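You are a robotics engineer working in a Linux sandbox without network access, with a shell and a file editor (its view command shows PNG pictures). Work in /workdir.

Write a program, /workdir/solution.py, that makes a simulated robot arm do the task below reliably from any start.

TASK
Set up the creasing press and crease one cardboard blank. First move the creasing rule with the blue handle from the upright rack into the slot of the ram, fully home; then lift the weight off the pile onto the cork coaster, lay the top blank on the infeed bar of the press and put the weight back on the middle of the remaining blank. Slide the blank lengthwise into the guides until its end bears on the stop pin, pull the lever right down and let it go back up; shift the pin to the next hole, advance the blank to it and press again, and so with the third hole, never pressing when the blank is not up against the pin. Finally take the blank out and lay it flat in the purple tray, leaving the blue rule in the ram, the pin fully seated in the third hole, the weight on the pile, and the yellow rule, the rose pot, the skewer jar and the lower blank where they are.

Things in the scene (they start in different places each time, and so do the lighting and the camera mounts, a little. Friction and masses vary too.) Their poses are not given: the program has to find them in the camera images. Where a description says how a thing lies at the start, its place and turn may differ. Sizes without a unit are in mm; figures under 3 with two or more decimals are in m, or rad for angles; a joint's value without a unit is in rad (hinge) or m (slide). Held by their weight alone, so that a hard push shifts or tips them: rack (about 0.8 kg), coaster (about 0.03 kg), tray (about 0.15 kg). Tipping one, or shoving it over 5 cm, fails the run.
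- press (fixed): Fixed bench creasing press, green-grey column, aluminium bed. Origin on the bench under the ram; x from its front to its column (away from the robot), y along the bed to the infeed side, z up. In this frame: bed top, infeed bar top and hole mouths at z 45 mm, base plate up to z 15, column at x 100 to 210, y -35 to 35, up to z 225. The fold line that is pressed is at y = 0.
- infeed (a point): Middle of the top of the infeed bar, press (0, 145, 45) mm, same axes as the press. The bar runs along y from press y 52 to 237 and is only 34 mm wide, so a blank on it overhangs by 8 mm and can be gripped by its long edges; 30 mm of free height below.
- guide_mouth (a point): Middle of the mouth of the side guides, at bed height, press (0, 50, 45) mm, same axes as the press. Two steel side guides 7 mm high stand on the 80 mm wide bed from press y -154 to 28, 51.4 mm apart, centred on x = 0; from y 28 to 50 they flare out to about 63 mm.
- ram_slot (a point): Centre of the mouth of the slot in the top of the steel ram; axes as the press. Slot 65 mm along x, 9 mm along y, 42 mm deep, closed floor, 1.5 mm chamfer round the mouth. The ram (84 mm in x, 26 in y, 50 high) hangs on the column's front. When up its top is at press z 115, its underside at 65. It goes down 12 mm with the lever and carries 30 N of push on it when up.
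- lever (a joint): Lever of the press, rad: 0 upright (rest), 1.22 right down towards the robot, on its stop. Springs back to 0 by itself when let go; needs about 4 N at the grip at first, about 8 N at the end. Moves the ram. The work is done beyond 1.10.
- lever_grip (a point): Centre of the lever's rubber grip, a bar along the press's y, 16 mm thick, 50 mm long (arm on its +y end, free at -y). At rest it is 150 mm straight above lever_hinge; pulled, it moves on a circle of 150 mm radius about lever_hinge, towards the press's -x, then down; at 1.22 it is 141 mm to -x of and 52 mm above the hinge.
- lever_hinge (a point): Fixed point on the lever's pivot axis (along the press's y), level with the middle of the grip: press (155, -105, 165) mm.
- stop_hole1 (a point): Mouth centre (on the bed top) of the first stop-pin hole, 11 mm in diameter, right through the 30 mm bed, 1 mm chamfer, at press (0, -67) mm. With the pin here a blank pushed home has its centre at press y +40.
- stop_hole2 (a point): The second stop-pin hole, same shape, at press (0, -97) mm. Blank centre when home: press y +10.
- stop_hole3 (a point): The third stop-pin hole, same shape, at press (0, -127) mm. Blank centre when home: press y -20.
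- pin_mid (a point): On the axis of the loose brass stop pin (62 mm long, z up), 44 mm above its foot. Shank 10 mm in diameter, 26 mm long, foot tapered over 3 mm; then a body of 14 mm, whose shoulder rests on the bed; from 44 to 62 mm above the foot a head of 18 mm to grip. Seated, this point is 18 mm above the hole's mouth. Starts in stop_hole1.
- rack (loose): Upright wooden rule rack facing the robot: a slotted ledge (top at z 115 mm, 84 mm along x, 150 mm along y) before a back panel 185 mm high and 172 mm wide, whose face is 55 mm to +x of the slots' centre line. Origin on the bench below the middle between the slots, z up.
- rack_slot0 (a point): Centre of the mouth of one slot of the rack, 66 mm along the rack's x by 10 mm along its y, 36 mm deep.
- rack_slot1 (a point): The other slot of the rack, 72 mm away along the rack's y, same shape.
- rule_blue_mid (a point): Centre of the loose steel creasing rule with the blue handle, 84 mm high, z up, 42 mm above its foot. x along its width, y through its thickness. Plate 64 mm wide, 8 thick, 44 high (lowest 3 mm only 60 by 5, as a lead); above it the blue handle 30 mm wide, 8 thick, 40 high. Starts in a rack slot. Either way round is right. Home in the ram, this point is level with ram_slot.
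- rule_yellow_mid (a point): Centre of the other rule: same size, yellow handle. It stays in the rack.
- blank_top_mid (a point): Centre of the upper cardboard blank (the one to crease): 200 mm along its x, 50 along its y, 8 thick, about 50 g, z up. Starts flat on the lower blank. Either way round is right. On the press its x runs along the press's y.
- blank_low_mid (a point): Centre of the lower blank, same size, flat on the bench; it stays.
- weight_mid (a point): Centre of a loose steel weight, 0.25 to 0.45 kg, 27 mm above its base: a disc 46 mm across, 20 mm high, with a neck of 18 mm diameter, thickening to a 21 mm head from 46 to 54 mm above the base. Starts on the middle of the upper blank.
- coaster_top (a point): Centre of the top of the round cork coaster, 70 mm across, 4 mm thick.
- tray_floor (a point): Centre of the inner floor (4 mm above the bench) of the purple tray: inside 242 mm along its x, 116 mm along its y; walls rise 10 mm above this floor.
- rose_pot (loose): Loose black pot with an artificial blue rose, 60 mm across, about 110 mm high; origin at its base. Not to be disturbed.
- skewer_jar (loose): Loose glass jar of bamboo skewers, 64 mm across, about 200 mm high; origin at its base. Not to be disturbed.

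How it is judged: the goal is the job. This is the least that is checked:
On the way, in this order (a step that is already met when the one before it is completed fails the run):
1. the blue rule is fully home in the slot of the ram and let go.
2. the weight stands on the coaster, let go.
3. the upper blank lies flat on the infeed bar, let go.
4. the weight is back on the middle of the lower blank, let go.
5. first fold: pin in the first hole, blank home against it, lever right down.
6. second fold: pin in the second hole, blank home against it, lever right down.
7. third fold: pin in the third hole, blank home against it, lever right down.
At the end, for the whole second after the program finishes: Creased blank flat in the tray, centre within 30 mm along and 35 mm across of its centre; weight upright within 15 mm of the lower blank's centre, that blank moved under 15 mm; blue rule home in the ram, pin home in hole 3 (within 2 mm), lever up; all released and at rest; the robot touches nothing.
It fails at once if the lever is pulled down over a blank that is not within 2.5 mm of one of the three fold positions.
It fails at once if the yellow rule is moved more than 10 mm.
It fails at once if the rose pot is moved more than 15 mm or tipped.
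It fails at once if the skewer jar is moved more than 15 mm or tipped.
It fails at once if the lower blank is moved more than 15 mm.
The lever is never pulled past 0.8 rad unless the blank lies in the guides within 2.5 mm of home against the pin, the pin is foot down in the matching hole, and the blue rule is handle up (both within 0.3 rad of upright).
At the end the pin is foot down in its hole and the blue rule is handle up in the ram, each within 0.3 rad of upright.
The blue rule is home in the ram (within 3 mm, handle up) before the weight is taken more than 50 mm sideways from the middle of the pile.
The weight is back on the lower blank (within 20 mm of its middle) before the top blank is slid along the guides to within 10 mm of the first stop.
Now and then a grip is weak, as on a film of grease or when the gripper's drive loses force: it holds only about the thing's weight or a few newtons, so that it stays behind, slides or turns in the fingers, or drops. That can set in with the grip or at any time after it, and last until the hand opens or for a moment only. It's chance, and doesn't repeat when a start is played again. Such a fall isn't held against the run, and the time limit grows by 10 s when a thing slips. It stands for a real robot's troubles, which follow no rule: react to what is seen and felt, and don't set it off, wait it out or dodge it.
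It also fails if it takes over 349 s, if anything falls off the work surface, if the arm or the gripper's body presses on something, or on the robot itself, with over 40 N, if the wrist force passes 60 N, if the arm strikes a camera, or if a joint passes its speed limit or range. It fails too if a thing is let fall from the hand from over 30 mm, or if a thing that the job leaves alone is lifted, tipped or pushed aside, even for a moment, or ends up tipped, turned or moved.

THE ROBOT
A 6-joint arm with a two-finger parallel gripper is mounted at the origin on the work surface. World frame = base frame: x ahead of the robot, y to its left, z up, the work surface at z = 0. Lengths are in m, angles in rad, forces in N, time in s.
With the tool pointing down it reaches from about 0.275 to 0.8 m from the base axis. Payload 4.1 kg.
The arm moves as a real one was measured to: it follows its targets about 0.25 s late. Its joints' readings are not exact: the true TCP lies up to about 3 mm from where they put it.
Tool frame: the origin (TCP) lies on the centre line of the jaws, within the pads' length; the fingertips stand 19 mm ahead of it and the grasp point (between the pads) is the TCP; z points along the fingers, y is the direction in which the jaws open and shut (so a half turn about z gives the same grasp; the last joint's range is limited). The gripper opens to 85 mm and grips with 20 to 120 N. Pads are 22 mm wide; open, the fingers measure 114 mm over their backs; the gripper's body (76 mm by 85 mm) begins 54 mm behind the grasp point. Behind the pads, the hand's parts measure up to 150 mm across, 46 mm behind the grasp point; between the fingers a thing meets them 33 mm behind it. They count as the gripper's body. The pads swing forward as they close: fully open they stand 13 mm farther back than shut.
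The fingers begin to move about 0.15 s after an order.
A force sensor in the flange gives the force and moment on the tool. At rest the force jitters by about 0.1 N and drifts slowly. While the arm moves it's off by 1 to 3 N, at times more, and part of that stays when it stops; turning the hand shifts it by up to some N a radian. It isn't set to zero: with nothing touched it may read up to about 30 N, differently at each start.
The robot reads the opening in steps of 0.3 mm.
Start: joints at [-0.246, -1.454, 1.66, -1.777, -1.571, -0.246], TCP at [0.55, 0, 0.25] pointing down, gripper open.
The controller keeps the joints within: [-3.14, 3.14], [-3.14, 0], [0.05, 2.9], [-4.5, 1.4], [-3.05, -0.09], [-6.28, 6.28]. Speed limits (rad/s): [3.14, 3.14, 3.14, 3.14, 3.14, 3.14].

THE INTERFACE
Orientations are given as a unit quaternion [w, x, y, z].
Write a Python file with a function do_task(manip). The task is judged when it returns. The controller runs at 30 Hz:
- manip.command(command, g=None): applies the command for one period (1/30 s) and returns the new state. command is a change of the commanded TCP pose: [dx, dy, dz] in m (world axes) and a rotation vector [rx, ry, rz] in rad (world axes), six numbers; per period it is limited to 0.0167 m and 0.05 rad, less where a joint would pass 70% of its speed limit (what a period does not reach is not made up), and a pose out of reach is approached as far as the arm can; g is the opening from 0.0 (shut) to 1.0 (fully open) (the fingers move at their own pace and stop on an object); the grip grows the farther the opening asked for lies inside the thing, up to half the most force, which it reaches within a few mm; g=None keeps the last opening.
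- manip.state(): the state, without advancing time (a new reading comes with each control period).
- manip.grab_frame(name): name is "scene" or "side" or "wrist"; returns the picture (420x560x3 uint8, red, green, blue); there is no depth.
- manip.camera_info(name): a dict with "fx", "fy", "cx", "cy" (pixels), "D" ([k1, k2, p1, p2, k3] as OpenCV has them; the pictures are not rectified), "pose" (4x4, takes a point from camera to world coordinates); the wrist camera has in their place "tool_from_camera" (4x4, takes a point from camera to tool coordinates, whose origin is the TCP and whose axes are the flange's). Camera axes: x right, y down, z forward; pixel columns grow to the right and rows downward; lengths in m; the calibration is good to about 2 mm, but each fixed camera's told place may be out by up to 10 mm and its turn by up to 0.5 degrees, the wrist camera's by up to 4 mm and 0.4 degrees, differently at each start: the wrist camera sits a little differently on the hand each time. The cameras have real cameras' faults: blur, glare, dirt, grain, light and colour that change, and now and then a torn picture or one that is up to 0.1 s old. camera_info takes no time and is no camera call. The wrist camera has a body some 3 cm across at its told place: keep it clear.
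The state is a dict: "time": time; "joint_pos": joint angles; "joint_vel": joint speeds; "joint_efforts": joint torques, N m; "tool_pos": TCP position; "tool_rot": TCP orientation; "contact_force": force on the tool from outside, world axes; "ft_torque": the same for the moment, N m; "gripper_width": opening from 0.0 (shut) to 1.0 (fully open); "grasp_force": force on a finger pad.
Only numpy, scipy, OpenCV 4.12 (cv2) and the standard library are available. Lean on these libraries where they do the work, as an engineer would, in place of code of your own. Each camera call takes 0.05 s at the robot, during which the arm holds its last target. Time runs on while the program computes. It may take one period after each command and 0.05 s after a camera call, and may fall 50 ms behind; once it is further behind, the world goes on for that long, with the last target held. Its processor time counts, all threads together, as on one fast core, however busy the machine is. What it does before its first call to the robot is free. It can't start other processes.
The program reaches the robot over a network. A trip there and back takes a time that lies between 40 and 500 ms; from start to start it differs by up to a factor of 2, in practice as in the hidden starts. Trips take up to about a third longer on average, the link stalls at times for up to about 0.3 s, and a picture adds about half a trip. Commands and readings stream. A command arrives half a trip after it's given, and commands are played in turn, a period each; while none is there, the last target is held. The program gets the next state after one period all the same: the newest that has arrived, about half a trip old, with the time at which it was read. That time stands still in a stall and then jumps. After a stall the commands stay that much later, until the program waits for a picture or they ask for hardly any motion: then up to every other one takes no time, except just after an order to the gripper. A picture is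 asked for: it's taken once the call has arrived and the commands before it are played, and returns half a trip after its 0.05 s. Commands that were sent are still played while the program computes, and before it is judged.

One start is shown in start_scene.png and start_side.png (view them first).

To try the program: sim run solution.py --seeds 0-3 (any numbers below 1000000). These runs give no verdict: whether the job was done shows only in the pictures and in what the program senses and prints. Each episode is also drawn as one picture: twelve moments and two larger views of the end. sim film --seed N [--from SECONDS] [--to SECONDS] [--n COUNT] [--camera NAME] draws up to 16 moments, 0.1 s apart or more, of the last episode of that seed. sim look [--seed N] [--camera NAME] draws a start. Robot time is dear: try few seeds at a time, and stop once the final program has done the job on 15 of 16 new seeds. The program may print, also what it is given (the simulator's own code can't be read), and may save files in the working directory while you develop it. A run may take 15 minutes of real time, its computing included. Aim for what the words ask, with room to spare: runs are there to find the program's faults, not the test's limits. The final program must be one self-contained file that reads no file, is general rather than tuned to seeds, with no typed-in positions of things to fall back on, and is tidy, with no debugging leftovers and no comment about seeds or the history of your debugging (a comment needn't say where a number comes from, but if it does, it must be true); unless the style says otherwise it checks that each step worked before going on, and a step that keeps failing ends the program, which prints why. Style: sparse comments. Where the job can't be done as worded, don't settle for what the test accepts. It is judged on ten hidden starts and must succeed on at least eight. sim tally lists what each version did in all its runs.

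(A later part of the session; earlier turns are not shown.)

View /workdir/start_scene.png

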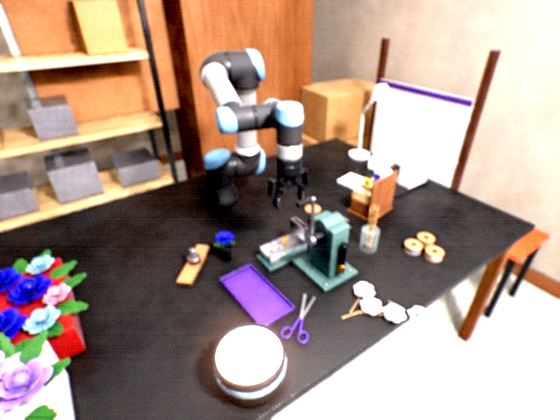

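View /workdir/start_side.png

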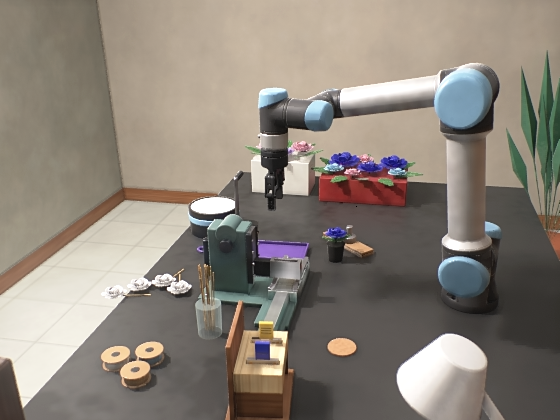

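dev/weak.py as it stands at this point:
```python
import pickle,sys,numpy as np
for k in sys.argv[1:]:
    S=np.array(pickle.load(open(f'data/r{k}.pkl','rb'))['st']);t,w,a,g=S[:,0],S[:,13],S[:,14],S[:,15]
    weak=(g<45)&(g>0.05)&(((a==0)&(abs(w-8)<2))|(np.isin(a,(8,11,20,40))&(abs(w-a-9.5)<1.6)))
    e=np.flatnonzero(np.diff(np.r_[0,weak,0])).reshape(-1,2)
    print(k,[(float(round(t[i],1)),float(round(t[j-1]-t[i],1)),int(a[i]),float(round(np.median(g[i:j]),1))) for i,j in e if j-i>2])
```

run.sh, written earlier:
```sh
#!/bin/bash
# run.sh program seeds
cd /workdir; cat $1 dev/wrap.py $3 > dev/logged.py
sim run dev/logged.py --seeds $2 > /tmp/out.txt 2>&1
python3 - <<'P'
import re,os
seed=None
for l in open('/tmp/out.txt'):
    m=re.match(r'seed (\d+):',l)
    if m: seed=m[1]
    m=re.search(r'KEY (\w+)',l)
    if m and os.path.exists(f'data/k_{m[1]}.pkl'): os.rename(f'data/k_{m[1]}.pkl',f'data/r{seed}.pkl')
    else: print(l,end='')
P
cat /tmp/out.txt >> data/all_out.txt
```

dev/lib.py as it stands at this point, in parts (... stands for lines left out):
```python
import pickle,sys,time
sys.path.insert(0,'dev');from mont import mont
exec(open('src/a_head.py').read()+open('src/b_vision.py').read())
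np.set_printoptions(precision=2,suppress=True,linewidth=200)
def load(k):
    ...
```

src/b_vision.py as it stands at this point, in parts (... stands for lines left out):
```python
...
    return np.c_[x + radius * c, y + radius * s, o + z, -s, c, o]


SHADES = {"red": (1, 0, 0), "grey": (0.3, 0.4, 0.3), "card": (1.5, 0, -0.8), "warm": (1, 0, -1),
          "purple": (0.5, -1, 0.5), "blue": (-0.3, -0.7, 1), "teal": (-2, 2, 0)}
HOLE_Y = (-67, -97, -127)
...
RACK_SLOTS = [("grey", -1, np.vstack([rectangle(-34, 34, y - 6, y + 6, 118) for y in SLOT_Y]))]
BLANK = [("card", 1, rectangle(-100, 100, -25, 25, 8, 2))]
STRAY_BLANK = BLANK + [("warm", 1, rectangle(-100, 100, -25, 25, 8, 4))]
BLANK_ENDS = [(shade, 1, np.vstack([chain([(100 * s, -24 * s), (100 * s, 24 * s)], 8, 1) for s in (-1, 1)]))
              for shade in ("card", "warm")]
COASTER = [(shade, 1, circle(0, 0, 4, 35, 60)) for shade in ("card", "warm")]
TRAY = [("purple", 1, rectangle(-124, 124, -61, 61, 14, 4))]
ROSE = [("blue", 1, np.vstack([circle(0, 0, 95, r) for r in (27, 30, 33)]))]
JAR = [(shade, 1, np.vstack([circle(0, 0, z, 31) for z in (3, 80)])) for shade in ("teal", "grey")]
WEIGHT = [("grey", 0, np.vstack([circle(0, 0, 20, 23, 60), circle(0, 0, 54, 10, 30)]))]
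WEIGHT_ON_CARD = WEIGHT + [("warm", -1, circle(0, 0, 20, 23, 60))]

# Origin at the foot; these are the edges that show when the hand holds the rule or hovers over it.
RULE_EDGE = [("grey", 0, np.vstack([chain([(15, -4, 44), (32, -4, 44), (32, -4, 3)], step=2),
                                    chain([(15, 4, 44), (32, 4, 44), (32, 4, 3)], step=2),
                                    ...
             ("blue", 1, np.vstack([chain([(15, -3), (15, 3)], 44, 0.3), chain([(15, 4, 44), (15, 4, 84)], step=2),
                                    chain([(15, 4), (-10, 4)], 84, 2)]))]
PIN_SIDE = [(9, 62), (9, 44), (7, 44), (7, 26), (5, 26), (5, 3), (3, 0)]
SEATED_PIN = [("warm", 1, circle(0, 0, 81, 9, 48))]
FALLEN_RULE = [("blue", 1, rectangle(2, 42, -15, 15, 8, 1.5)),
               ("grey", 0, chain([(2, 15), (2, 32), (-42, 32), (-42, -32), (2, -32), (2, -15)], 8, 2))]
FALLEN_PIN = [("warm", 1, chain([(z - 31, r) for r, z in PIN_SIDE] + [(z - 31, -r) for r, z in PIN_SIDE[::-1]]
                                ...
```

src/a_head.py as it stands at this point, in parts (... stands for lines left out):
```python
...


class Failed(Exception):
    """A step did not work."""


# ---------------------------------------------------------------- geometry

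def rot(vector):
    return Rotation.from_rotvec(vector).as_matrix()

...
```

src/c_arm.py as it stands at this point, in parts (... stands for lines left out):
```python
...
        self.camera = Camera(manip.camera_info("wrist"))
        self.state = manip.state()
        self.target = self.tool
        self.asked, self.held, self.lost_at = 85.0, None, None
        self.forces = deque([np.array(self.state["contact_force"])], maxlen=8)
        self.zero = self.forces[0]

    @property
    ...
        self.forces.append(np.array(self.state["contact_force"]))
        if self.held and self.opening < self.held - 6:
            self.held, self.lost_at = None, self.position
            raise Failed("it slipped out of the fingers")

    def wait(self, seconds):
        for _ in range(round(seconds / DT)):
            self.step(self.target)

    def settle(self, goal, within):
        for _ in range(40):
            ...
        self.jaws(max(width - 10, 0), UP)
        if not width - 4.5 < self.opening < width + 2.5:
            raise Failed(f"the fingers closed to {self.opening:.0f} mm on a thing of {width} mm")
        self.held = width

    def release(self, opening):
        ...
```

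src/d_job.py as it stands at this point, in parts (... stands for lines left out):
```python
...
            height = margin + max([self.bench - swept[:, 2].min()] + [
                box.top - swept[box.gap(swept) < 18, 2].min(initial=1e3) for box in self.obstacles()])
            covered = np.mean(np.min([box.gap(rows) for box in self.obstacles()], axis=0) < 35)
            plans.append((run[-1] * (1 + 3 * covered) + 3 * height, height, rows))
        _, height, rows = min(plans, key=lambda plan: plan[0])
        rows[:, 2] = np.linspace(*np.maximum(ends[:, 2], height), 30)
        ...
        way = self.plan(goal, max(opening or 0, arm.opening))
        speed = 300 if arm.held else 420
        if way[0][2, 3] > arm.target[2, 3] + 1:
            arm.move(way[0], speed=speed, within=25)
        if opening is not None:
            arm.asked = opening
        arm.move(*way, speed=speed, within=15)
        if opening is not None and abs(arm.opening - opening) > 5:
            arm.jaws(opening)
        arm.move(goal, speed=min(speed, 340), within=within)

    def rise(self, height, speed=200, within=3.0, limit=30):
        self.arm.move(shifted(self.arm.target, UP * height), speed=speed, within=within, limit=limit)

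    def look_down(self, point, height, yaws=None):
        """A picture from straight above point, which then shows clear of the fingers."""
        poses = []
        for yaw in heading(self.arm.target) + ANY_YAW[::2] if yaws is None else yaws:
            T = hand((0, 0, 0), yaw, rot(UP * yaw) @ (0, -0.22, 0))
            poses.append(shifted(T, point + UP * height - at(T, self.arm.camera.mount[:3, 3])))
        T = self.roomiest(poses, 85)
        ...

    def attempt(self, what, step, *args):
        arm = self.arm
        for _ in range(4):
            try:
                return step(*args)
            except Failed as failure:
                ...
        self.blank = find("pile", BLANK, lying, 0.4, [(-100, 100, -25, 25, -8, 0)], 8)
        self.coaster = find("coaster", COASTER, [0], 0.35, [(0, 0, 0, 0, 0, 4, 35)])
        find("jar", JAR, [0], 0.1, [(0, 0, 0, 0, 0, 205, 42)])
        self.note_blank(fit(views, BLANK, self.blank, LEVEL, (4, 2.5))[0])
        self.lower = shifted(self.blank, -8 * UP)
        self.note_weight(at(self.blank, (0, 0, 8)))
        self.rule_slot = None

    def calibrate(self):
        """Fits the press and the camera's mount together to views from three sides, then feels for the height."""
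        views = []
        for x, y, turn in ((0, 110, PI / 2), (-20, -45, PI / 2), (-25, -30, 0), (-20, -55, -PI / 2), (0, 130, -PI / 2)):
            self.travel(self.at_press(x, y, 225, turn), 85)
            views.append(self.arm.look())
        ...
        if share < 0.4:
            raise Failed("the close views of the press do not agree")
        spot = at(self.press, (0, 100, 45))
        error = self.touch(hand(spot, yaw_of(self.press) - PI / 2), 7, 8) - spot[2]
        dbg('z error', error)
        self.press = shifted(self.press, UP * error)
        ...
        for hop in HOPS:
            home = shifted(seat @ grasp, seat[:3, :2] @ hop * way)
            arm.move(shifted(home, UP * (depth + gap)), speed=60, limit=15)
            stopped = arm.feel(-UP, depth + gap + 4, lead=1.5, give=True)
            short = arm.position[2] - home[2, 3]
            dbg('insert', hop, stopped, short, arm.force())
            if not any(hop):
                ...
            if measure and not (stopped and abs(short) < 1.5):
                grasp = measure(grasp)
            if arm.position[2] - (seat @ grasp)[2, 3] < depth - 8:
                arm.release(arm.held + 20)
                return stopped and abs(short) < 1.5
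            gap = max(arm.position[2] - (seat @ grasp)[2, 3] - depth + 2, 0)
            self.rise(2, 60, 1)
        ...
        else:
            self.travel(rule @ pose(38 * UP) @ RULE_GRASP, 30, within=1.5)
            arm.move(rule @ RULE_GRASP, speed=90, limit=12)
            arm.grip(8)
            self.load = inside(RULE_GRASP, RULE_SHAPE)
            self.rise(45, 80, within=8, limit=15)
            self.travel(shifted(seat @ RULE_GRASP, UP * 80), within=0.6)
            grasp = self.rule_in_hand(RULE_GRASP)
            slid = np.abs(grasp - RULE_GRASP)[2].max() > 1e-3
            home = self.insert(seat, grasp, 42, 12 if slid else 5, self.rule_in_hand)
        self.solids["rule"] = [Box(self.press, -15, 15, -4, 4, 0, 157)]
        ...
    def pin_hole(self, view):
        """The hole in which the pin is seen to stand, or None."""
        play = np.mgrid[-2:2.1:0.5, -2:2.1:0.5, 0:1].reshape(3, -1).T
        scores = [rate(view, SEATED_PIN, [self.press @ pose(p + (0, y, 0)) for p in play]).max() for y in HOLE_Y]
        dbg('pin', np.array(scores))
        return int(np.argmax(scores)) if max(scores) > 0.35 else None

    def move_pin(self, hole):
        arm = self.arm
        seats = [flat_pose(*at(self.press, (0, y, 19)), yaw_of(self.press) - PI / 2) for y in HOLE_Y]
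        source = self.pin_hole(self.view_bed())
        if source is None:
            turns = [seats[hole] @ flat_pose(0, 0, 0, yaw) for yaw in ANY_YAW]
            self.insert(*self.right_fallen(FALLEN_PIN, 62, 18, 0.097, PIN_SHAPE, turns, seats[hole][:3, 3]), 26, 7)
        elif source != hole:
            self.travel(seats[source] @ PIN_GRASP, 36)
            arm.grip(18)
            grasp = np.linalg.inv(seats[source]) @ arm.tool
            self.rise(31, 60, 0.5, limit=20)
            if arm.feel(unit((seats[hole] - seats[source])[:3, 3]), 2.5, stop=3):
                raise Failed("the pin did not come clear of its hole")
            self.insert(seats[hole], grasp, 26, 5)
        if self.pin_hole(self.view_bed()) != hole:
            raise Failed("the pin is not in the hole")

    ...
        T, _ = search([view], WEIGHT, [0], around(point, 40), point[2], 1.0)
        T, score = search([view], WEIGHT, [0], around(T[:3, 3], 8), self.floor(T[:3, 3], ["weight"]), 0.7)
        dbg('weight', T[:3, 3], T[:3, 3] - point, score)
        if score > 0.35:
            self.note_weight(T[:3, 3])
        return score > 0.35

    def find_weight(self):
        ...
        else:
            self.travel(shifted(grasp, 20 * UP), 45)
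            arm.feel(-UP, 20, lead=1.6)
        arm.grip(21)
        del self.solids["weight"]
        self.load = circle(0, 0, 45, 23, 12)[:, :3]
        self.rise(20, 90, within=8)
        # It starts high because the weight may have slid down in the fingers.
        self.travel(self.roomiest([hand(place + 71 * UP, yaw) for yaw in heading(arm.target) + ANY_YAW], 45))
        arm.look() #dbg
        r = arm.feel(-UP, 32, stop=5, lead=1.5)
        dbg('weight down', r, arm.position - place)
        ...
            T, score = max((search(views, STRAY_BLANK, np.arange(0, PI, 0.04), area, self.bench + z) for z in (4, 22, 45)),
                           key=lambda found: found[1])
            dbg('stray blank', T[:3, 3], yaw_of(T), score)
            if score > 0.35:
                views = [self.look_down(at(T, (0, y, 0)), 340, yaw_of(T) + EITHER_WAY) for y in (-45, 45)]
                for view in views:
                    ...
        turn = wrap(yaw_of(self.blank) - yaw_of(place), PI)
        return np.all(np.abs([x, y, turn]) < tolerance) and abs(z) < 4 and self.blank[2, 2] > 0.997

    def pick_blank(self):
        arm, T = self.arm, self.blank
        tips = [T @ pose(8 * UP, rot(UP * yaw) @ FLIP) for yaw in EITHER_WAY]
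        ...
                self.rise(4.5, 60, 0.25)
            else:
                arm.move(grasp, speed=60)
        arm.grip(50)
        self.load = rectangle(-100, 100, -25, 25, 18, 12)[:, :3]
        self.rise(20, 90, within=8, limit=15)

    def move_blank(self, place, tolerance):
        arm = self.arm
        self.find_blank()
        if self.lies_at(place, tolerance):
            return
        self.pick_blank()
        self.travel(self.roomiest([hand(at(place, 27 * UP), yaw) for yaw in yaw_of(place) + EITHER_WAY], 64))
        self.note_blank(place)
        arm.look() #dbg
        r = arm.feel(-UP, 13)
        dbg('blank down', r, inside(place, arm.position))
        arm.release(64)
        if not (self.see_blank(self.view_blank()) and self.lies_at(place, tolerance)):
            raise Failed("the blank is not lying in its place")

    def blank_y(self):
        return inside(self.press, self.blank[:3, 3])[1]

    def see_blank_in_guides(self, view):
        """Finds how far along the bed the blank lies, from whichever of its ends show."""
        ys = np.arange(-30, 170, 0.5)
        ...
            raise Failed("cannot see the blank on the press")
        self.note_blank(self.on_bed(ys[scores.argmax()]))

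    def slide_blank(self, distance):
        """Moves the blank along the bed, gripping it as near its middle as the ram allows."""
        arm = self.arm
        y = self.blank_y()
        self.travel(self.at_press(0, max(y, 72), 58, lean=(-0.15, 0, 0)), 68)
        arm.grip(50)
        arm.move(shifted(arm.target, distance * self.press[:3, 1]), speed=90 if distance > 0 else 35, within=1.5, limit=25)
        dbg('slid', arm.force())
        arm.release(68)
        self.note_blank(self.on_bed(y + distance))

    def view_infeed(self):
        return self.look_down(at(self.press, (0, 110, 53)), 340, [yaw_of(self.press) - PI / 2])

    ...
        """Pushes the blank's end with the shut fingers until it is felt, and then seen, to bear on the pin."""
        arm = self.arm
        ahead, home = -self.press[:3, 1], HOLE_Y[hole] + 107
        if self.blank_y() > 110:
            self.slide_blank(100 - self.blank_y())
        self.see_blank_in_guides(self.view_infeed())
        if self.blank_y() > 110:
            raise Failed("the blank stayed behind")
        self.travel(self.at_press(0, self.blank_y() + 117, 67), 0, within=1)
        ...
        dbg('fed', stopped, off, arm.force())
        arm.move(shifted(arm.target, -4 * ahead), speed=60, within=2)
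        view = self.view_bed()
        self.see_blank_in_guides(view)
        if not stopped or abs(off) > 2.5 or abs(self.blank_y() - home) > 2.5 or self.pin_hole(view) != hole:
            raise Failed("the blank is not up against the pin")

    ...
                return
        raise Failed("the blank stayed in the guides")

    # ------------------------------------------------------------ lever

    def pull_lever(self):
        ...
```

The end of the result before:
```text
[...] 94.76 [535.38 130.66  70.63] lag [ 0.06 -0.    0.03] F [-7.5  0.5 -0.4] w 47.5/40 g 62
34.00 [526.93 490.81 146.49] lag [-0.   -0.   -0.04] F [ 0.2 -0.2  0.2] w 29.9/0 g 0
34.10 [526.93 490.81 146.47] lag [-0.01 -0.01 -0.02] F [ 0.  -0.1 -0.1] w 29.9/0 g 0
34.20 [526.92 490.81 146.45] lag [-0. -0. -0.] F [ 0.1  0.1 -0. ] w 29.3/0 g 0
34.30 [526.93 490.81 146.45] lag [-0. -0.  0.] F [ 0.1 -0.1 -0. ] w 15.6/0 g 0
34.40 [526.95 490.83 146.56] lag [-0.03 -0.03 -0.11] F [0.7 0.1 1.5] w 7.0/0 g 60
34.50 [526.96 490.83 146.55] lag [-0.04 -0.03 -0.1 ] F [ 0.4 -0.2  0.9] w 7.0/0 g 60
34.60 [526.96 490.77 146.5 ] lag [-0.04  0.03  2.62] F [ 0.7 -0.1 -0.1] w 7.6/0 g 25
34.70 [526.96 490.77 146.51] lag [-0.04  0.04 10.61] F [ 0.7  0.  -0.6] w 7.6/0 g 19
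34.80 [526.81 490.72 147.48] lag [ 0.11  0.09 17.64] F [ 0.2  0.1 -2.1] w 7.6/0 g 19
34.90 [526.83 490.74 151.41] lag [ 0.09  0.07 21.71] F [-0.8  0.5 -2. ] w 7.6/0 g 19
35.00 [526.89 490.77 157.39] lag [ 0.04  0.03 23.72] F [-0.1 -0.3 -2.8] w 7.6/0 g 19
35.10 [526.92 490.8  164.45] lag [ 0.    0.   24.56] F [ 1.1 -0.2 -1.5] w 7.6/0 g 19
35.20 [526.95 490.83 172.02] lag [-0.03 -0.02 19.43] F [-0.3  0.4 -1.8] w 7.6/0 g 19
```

```bash
cd /workdir; cat > dev/ed.py <<'E'
class Ed:
    def __init__(s,f): s.f=f; s.s=open(f).read()
    def r(s,a,b):
        assert s.s.count(a)==1,(s.s.count(a),a); s.s=s.s.replace(a,b); return s
    def span(s,a,b,new):
        i=s.s.index(a); j=s.s.index(b,i); s.s=s.s[:i]+new+s.s[j:]; return s
    def w(s): open(s.f,'w').write(s.s)
E
python3 - <<'E'
exec(open('dev/ed.py').read())
e=Ed('src/b_vision.py')
e.span('BLANK_ENDS','COASTER = [','''BLANK_FRONT = [("warm", 1, np.vstack([chain([(100, y), (100, y + 14)], 8, 1) for y in (-24, 10)]))]
BLANK_REAR = [(shade, 1, np.vstack([chain([(-100, y), (-100, y - 6)], 8, 0.5) for y in (24, -18)]))
              for shade in ("card", "warm")]
''')
e.span('WEIGHT = [','# Origin at','WEIGHT = [("pale", 0, np.vstack([circle(0, 0, 20, 22, 60), circle(0, 0, 54, 9.5, 30)]))]\n')
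e.r('SEATED_PIN = [("warm", 1, circle(0, 0, 81, 9, 48))]','SEATED_PIN = [("warm", 1, circle(0, 0, 81, 9, 48))]\nOPEN_HOLE = [("red", -1, circle(0, 0, 45, 5.8))]')
e.r('"red": (1, 0, 0), ','"red": (1, 0, 0), "pale": (0, 0, 1), ').w()
e=Ed('src/a_head.py').r('''    """A step did not work."""
''','''    """A step did not work."""


class WeakGrip(Failed):
    """The pads have lost their force."""
''').w()
e=Ed('src/c_arm.py')
e.r('85.0, None, None\n','85.0, None, None\n        self.wary = self.weakened = False\n')
e.r('''of the fingers")
''','''of the fingers")
        if self.held and self.state["grasp_force"] < 42:
            self.weakened = True
            if self.wary:
                raise WeakGrip("the grip went weak")
''')
e.r('self.held = width','self.held, self.weakened = width, False').w()
e=Ed('src/d_job.py')
e.r('(0, -0.22, 0)','(0, -0.28, 0)').r('1 + 3 * covered','1 + 6 * covered').r('for _ in range(4):\n            try:','for _ in range(5):\n            try:')
e.r('arm.move(goal, speed=min(speed, 340), within=within)','arm.move(goal, speed=340 if not arm.held else 110 if arm.weakened else 250, within=within)')
e.r('''    def look_down(''','''    def pick(self, width, load, height=0, goal=None, sunk=0):
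        """Grips and lifts by height, or high enough to set off for goal; sunk is how deep the thing stands in a hole.

        If the grip is felt to go weak on the way up, the thing is put back and gripped afresh.
        """
        arm, self.load = self.arm, load
        for _ in range(4):
            arm.grip(width)
            source = arm.target
            if goal is not None:
                height = max(height, self.plan(goal, width)[0][2, 3] - source[2, 3])
            try:
                arm.wary = True
                self.rise(height, 70 if sunk else 130, within=5, limit=20)
                return source
            except WeakGrip as weak:
                print(f"{arm.state['time']:.0f} s: {weak}")
            finally:
                arm.wary = False
            up = arm.position[2] - source[2, 3]
            arm.move(shifted(source, UP * min(up + 2, sunk + 30)), speed=150, within=0.5)
            up = arm.position[2] - source[2, 3]
            arm.feel(-UP, max(up, 0), lead=1.5, give=sunk > 0)
            if sunk and arm.position[2] - source[2, 3] > sunk - 6:
                arm.move(shifted(source, UP * height), speed=70)
                return source
            arm.release(width + 16)
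            arm.move(source, speed=40, limit=12)
        raise Failed("the grip keeps going weak")

    def look_down(''')
e.r('''        way = 1
''','''        way, sure = 1, gap <= 5 and measure is not None
''')
e.r('''            stopped = arm.feel(-UP, depth + gap + 4, lead=1.5, give=True)
''','''            stopped = sure and arm.feel(-UP, gap + 8, lead=1.5, give=True)
            if not stopped:
                if sure and not arm.weakened:
                    self.rise(home[2, 3] + 6 - arm.position[2], 30, 1, limit=20)
                stopped = arm.feel(-UP, arm.position[2] - home[2, 3] + 4, lead=1.5, give=True)
''')
e.r('''                arm.release(arm.held + 20)
                return stopped and abs(short) < 1.5''','''                arm.release(arm.held + 20)
                return stopped and abs(short) < 1.5 and not arm.weakened''')
e.r('''            arm.grip(8)
            self.load = inside(RULE_GRASP, RULE_SHAPE)
            self.rise(45, 80, within=8, limit=15)
            self.travel(shifted(seat @ RULE_GRASP, UP * 80), within=0.6)
''','''            hover = shifted(seat @ RULE_GRASP, UP * 80)
            self.pick(8, inside(RULE_GRASP, RULE_SHAPE), 50, sunk=36)
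            self.travel(hover, within=0.6)
''')
e.r('slid = np.abs','slid = arm.weakened or np.abs')
e.r('arm.move(way[0], speed=speed, within=25)','arm.move(way[0], speed=150 if arm.held else speed, within=25)')
e.r('''        self.rule_slot = None
''','''        self.rule_slot, self.pin, self.blank_sure = None, 0, False
''')
e.r('((0, 110, PI / 2), (-20, -45, PI / 2), (-25, -30, 0), (-20, -55, -PI / 2), (0, 130, -PI / 2))','((0, 150, -PI / 2), (-20, -55, -PI / 2), (-25, -30, 0), (-20, -45, PI / 2), (0, 100, PI / 2))')
e.r('hand(spot, yaw_of(self.press) - PI / 2)','hand(spot, yaw_of(self.press) + PI / 2)')
e.span('        scores = [rate(view, SEATED_PIN','    def move_pin','''        pin, empty = np.array([[rate(view, model, [self.press @ pose(p + (0, y, 0)) for p in play]).max() for y in HOLE_Y]
                               for model in (SEATED_PIN, OPEN_HOLE)])
        dbg('pin', pin, empty)
        pin[empty > 0.6] = 0
        return int(pin.argmax()) if pin.max() > 0.22 else None

''')
e.r('source = self.pin_hole(self.view_bed())\n','source, self.pin = self.pin_hole(self.view_bed()) if self.pin is None else self.pin, None\n')
e.r('''            arm.grip(18)
            grasp = np.linalg.inv(seats[source]) @ arm.tool
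            self.rise(31, 60, 0.5, limit=20)
''','''            grasp = np.linalg.inv(seats[source]) @ self.pick(18, inside(PIN_GRASP, PIN_SHAPE), 31, sunk=26)
            arm.settle(arm.target, 1)
''')
e.r('''        if self.pin_hole(self.view_bed()) != hole:''','''        self.pin = self.pin_hole(self.view_bed())
        if self.pin != hole:''')
e.s=e.s.replace('score > 0.35:\n            self.note_weight','score > 0.33:\n            self.note_weight').replace('return score > 0.35','return score > 0.33')
e.span('        arm.grip(21)','        arm.look() #dbg','''        # The last stretch is felt from well above, because the weight may have slid down in the fingers.
        hover = self.roomiest([hand(place + 71 * UP, yaw) for yaw in heading(arm.target) + ANY_YAW], 45)
        self.pick(21, circle(0, 0, 45, 23, 12)[:, :3], goal=hover)
        self.travel(hover)
''')
e.span('        arm.grip(50)\n        self.load','    def move_blank','\n')
e.r('def pick_blank(','def reach_for_blank(')
e.span('        self.pick_blank()','        self.note_blank(place)','''        self.reach_for_blank()
        hover = self.roomiest([hand(at(place, 27 * UP), yaw) for yaw in yaw_of(place) + EITHER_WAY], 64)
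        self.pick(50, rectangle(-100, 100, -25, 25, 18, 12)[:, :3], goal=hover)
        self.travel(hover)
''')
e.r('''        self.note_blank(fit(views, BLANK, self.blank, LEVEL, (4, 2.5))[0])
''','''        self.note_blank(self.blank)
''')
e.span('    def see_blank_in_guides','    def slide_blank','''    def blank_end(self, view, model, ys):
        """Which of the positions ys along the bed the blank is seen to lie at, or None."""
        scores = rate(view, model, [self.on_bed(y) for y in ys])
        dbg('in guides', ys[scores.argmax()], scores.max(), 'next', scores[abs(ys - ys[scores.argmax()]) > 4].max())
        return ys[scores.argmax()] if scores.max() > 0.33 else None

    def find_blank_on_bed(self):
        for x, y in ((0, 130), (-50, 90), (0, 190)):
            view = self.look_down(at(self.press, (x, y, 53)), 320, [yaw_of(self.press) - PI / 2])
            seen = self.blank_end(view, BLANK_REAR, np.arange(-30, 170, 0.5))
            if seen is not None:
                return self.note_blank(self.on_bed(seen))
        raise Failed("cannot see the blank on the press")

''')
e.r('''        self.note_blank(self.on_bed(y + distance))
''','''        self.find_blank_on_bed()
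''')
e.span('    def view_infeed','    def feed','')
e.span('        if self.blank_y() > 110:\n            self.slide','        if self.blank_y() > 110:\n            raise','''        if not self.blank_sure:
            self.find_blank_on_bed()
        self.blank_sure = False
        if self.blank_y() > 110:
            self.slide_blank(100 - self.blank_y())
''')
e.span('        self.see_blank_in_guides(view)\n','    # ------------------------------------------------------------ lever','''        seen = self.blank_end(view, BLANK_FRONT, home + np.arange(-6, 8, 0.5))
        if not stopped or abs(off) > 2.5 or (seen is not None and abs(seen - home) > 2):
            raise Failed("the blank is not up against the pin")
        self.note_blank(self.on_bed(home))
        self.blank_sure = True

    def draw_out(self):
        if not self.blank_sure:
            self.find_blank_on_bed()
        self.blank_sure = False
        for _ in range(3):
            if self.blank_y() < 135:
                self.slide_blank(min(145 - self.blank_y(), 100))
        if self.blank_y() < 135:
            raise Failed("the blank stayed in the guides")

''')
e.r('''            raise Failed("the blank is not lying in its place")
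''','''            raise Failed("the blank is not lying in its place")
        self.blank_sure = True
''')
e.w()
E
sed -i 's#dev/logged.py#dev/logged_$2.py#g; s#/tmp/out.txt#/tmp/out_$2.txt#g; s#python3 - <<.P.#python3 - <<P#' dev/run.sh
cat src/*.py > /tmp/p.py; dev/run.sh /tmp/p.py 2-5 | grep -v -e ' tray \[' -e ' rose \[' ; python3 dev/weak.py 2 3 4 5
```

```text
seed 2: ran (243.16 s, 4.14 s of it while the program computed)
  peaks (forces smoothed over 0.04 s; joint_speed as a share of its limit): {'wrist_N': 29.17, 'joint_speed': 0.63}
  printed:
       8.9 press [505.   62.5] -0.06 0.9
      19.7 press [505.97  58.36  -1.68] -0.06 0.85 [ 3.94 -0.38 -1.68]
      23.9 z error 0.36
      23.9 rack [367.5 395. ] -0.15 0.76
      23.9 pile [ 455. -510.] 3.0 0.91
      23.9 coaster [395. 180.] 0.0 0.93
      23.9 jar [627.5 352.5] 0.0 0.36
      29.1 rack [365.46 398.44  -1.32] 1.0 [ 73.7  -23.43]
      37.5   rule [0.25 0.   0.   0.  ] 0.71
      37.5   rule [-1.5  0.4 -4.   0. ] 0.68
      42.2 insert (0, 0) True 38.8 [ 0.23 -0.44  6.54]
      42.5   rule [ 0.25 -0.4   0.    0.  ] 0.58
      42.5   rule [ 0.  -0.4  0.   0. ] 0.57
      45.9 insert (1, 0) True 38.95 [ 0.26 -0.13  5.38]
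      46.2   rule [-0.25 -0.4   0.    0.  ] 0.61
      46.2   rule [ 0.  -0.4  0.   0. ] 0.61
      53.7 insert (-1, 0) True 0.16 [ 1.1  -0.12  6.71]
      57.3 weight [ 444.7  -511.3    14.68] [-10.3  -1.3   0. ] 0.65
      71.2 weight down True [ 0.08 -0.01 45.71]
      73.5 weight [394.7  179.7    2.68] [-0.3 -0.3  0. ] 0.75
      76.3 blank [ 451.72 -510.17    6.68] [3.22 0.63 0.  ] -0.01 1.0
      80.1 top -0.27
      92.8 blank down True [-0.02  0.07 18.46]
      95.2 blank [516.18 207.38  43.67] [-2.37  0.54  0.  ] -0.0 1.0
      96.8 weight [394.7  180.4    2.68] [0.  0.7 0. ] 0.61
     110.1 weight down True [ 0.02 -0.05 44.71]
     112.4 weight [ 455.4  -509.6     6.68] [ 0.4  0.4 -0. ] 0.75
     119.1 slid [-7.3   4.95 11.57]
     121.5 in guides 100.5 0.78 next 0.17
     127.5 fed True -1.26 [ 0.42  4.41 -0.04]
     130.3 in guides 39.5 0.81 next 0.05
     137.2 lever True 123.4 [-9.53  2.37  8.75]
     154.3 insert (0, 0) True 0.04 [-0.53  0.23  7.19]
     157.1 pin [-0.07  0.85  0.03] [ 0.87 -0.3   0.91]
     163.1 fed True -1.35 [ 0.5   4.3  -0.46]
     166.1 in guides 9.5 0.85 next -0.03
     173.0 lever True 123.4 [-9.25  2.02  8.72]
     190.2 insert (0, 0) True 0.03 [-0.59  0.39  7.22]
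     193.1 pin [ 0.1  -0.08  0.82] [-0.02  0.89  0.04]
     199.0 fed True -1.37 [ 0.37  3.23 -0.35]
     202.0 in guides -20.5 0.85 next -0.03
     208.9 lever True 123.4 [-9.27  1.82  8.82]
     217.1 slid [ 0.29 -1.28  4.69]
     219.5 in guides 81.0 0.83 next 0.18
     224.1 slid [-0.01 -1.29  5.43]
     226.5 in guides 144.5 0.76 next 0.17
     227.6 blank [515.77 202.31  43.67] [0.22 0.46 0.  ] -0.01 1.0
     239.4 blank down True [ 0.01 -0.07 18.53]
     241.8 blank [ 392.29 -360.25    2.68] [-0.22 -0.24  0.  ] 0.0 1.0
    done
seed 3: ran (269.22 s, 3.88 s of it while the program computed)
  peaks (forces smoothed over 0.04 s; joint_speed as a share of its limit): {'wrist_N': 28.21, 'joint_speed': 0.61}
  printed:
       9.1 press [532.5  -7.5] 0.0 0.92
      20.1 press [531.15 -10.12  -0.45] 0.01 0.96 [ 0.82 -0.65 -0.45]
      24.7 z error -0.94
      24.7 rack [367.5 287.5] 0.18 0.75
      24.7 pile [ 382.5 -440. ] 1.8 0.94
      24.7 coaster [417.5 130. ] 0.0 0.94
      24.7 jar [672.5 320. ] 0.0 0.3
      29.9 rack [365.57 287.35  -1.39] 1.0 [ 66.91 -32.01]
      38.2   rule [0. 0. 0. 0.] 0.73
      38.2   rule [ 0.  -0.4  0.   0. ] 0.71
      47.2 insert (0, 0) True -0.08 [ 0.73 -0.52  7.13]
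      50.6 weight [ 379.2  -437.3    14.61] [-3.3  2.7  0. ] 0.78
      64.3 weight down True [ 0.01 -0.05 45.44]
      68.1 weight [418.2  130.4    2.61] [0.7 0.4 0. ] 0.75
      70.9 blank [ 378.72 -441.18    6.61] [-0.3   3.95  0.  ] -0.0 1.0
      74.7 top -0.02
      88.8 blank down True [-0.3   0.12 18.4 ]
      91.3 blank [530.35 138.03  43.7 ] [-1.18  1.15  0.  ] 0.0 1.0
      92.8 weight [418.2  130.1    2.61] [ 0.  -0.3  0. ] 0.77
     109.3 weight down True [ 0.03  0.24 44.77]
     111.6 weight [ 383.2  -439.3     6.61] [0.7 0.7 0. ] 0.79
     118.2 slid [-10.79   4.66  13.74]
     120.8 in guides 101.5 0.9 next 0.07
     128.0 fed True -1.1 [ 0.31  2.99 -0.43]
     130.9 in guides 39.5 0.86 next -0.03
     137.8 lever True 123.3 [-6.94  1.39  8.12]
     156.9 insert (0, 0) True -0.0 [-0.93  0.51  7.54]
     159.7 pin [-0.15  0.87  0.04] [0.9  0.04 0.93]
     166.2 fed True -1.09 [-0.12  2.9   0.26]
     169.0 in guides 9.5 0.86 next 0.01
     175.9 lever True 123.3 [-7.11  1.18  8.7 ]
     194.7 insert (0, 0) True 0.0 [-1.03  0.28  6.91]
     197.6 pin [-0.06 -0.12  0.86] [-0.07  0.89  0.16]
     204.0 fed True -1.18 [-0.15  3.65  0.31]
     207.1 in guides -20.5 0.87 next -0.02
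     214.0 lever True 123.3 [-6.53  1.73  9.05]
    221 s, draw the blank out of the guides: it slipped out of the fingers
     224.3 in guides -18.0 0.89 next 0.17
    229 s, draw the blank out of the guides: it slipped out of the fingers
     231.8 in guides -18.0 0.89 next 0.17
     237.7 slid [0.65 0.21 4.  ]
     240.1 in guides 81.0 0.9 next 0.05
     245.5 slid [-0.1  -1.19  4.47]
     248.0 in guides 145.0 0.86 next 0.06
     249.4 stray blank [529.82 128.66   2.61] 1.56 0.82
     252.7   fit [529.71 133.86  44.  ] [-0.01 -0.01  1.  ] 1.0
     265.4 blank down True [ 0.04  0.25 18.73]
     267.9 blank [ 569.34 -327.42    2.61] [1.84 0.08 0.  ] 0.0 1.0
    done
seed 4: ran (209.41 s, 3.48 s of it while the program computed)
  peaks (forces smoothed over 0.04 s; joint_speed as a share of its limit): {'wrist_N': 21.95, 'joint_speed': 0.68}
  printed:
       9.3 press [472.5  45. ] -0.06 0.93
      20.5 press [471.89  44.22  -2.25] -0.07 0.93 [ 0.62 -0.91 -2.25]
      24.7 z error 0.92
      24.7 rack [460.  417.5] 0.15 0.82
      24.7 pile [ 402.5 -405. ] 0.76 0.94
      24.7 coaster [352.5 252.5] 0.0 0.94
      24.7 jar [622.5 270. ] 0.0 0.4
      29.7 rack [457.42 414.68  -1.34] 1.0 [-31.97  76.3 ]
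      37.5   rule [0.25 0.   0.   0.  ] 0.66
      37.5   rule [0.  0.4 0.  0. ] 0.64
      46.8 insert (0, 0) True 0.31 [0.22 0.29 8.54]
      50.3 weight [ 402.2  -405.     14.66] [-0.3  0.   0. ] 0.75
      64.5 weight down True [ 0.06 -0.04 45.55]
      66.9 weight [353.2  251.9    2.66] [ 0.7 -0.6  0. ] 0.73
      71.0 blank [ 400.39 -407.95    6.66] [-3.56 -0.68  0.  ] -0.0 1.0
      75.8 top -0.09
      90.4 blank down True [-4.71 -0.23 18.  ]
      94.1 blank [482.86 192.97  43.79] [-2.19  0.69  0.  ] 0.01 1.0
      96.8 weight [353.6  251.3    2.66] [ 0.4 -0.6  0. ] 0.76
     111.7 weight down True [-0.07  4.43 44.55]
     115.3 weight [ 402.6  -403.2     6.66] [0.1 1.8 0. ] 0.73
     123.9 slid [-4.91  3.14 10.45]
     128.0 in guides 100.5 0.9 next 0.27
     137.3 fed False 0.71 [-0.22  0.15 -0.59]
     141.3 in guides 40.5 0.85 next 0.03
    141 s, feed the blank to stop 1: the blank is not up against the pin
     145.4 in guides 42.0 0.91 next 0.21
     153.7 fed False 0.7 [ 0.41  0.42 -0.47]
     157.6 in guides 40.5 0.85 next 0.04
    158 s, feed the blank to stop 1: the blank is not up against the pin
     161.8 in guides 42.0 0.91 next 0.26
     170.1 fed False 0.64 [ 0.07  0.28 -0.74]
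     174.0 in guides 40.5 0.85 next 0.04
    174 s, feed the blank to stop 1: the blank is not up against the pin
     178.1 in guides 42.0 0.91 next 0.26
     186.4 fed False 0.65 [-0.27  0.3   0.03]
     190.3 in guides 40.5 0.85 next 0.03
    190 s, feed the blank to stop 1: the blank is not up against the pin
     194.5 in guides 42.0 0.91 next 0.3
     202.8 fed False 0.7 [0.23 0.46 0.17]
     206.7 in guides 40.5 0.85 next 0.03
    207 s, feed the blank to stop 1: the blank is not up against the pin
    gave up: could not feed the blank to stop 1
seed 5: ran (297.28 s, 3.74 s of it while the program computed)
  peaks (forces smoothed over 0.04 s; joint_speed as a share of its limit): {'wrist_N': 27.92, 'joint_speed': 0.64}
  printed:
       9.3 press [442.5  82.5] -0.03 0.92
      20.6 press [442.34  84.01  -2.13] -0.04 0.9 [-1.05 -1.36 -2.13]
      24.9 z error 1.0
      24.9 rack [482.5 485. ] 0.45 0.75
      24.9 pile [ 447.5 -252.5] 2.6 0.94
      24.9 coaster [350.  277.5] 0.0 0.94
      24.9 jar [640.  297.5] 0.0 0.42
      29.8 rack [478.06 488.28  -1.13] 1.0 [-46.5   72.76]
      38.4   rule [0. 0. 0. 0.] 0.67
      38.4   rule [ 1.5  -0.4   2.    0.03] 0.63
      47.5 insert (0, 0) True 0.47 [1.05 0.36 9.53]
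      50.8 weight [ 449.9  -256.8    14.87] [ 2.4 -4.3  0. ] 0.82
      66.3 weight down True [ 0.1  -0.01 45.32]
      68.7 weight [350.7  276.5    2.87] [ 0.7 -1.   0. ] 0.72
      71.6 blank [ 444.76 -254.55    6.87] [1.29 3.17 0.  ] 0.0 1.0
      77.6 top -0.1
      92.4 blank down True [ 0.85  0.75 20.07]
      96.0 blank [449.12 232.53  43.76] [-1.63  1.44  0.  ] 0.0 1.0
      98.7 weight [349.7  276.8    2.87] [-1.   0.3  0. ] 0.72
     115.6 weight down True [ 0.57 -0.87 46.59]
     119.1 weight [ 448.2  -252.8     6.87] [ 0.7 -0.3  0. ] 0.83
     127.4 slid [-13.7    7.6   18.22]
     131.1 in guides 101.0 0.85 next 0.35
     138.2 fed True -2.08 [ 0.43  8.82 -0.46]
     143.3 in guides 39.5 0.86 next 0.0
     152.6 lever True 122.8 [-14.08   1.6    9.35]
     172.3 insert (0, 0) True 1.47 [-1.1   0.45  9.  ]
     176.3 pin [-0.16  0.88  0.07] [0.88 0.14 0.91]
     183.4 fed True -2.06 [-0.3   9.42 -0.16]
     188.5 in guides 9.5 0.87 next 0.11
     197.7 lever True 122.8 [-15.5    2.79   9.58]
    204 s: the grip went weak
     224.6 insert (0, 0) True 1.46 [-1.75  0.45  9.05]
     228.8 pin [ 0.1  -0.11  0.87] [-0.14  0.89  0.15]
     235.8 fed True -2.17 [-0.07  8.34 -0.02]
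     241.4 in guides -20.5 0.87 next 0.06
     250.6 lever True 122.8 [-15.48   1.75   9.6 ]
     260.6 slid [-0.62 -1.54  3.81]
     264.2 in guides 81.0 0.88 next 0.35
     270.8 slid [-0.13 -1.65  6.53]
     274.4 in guides 145.0 0.77 next 0.08
     276.6 blank [448.76 228.25  43.76] [0.65 1.23 0.  ] -0.02 1.0
     290.6 blank down True [ 0.54 -0.92 19.96]
     295.9 blank [ 498.34 -443.57    2.87] [ 0.79 -1.1   0.  ] 0.0 1.0
    done
seed 2 drawn, picture: /workdir/pics/film_19_2.png
seed 3 drawn, picture: /workdir/pics/film_19_3.png
seed 4 drawn, picture: /workdir/pics/film_19_4.png
seed 5 drawn, picture: /workdir/pics/film_19_5.png
4 run
2 []
3 [(220.4, 0.8, 40, 1.8), (227.9, 0.8, 40, 1.1)]
4 []
5 [(204.0, 3.8, 8, 3.0)]
```

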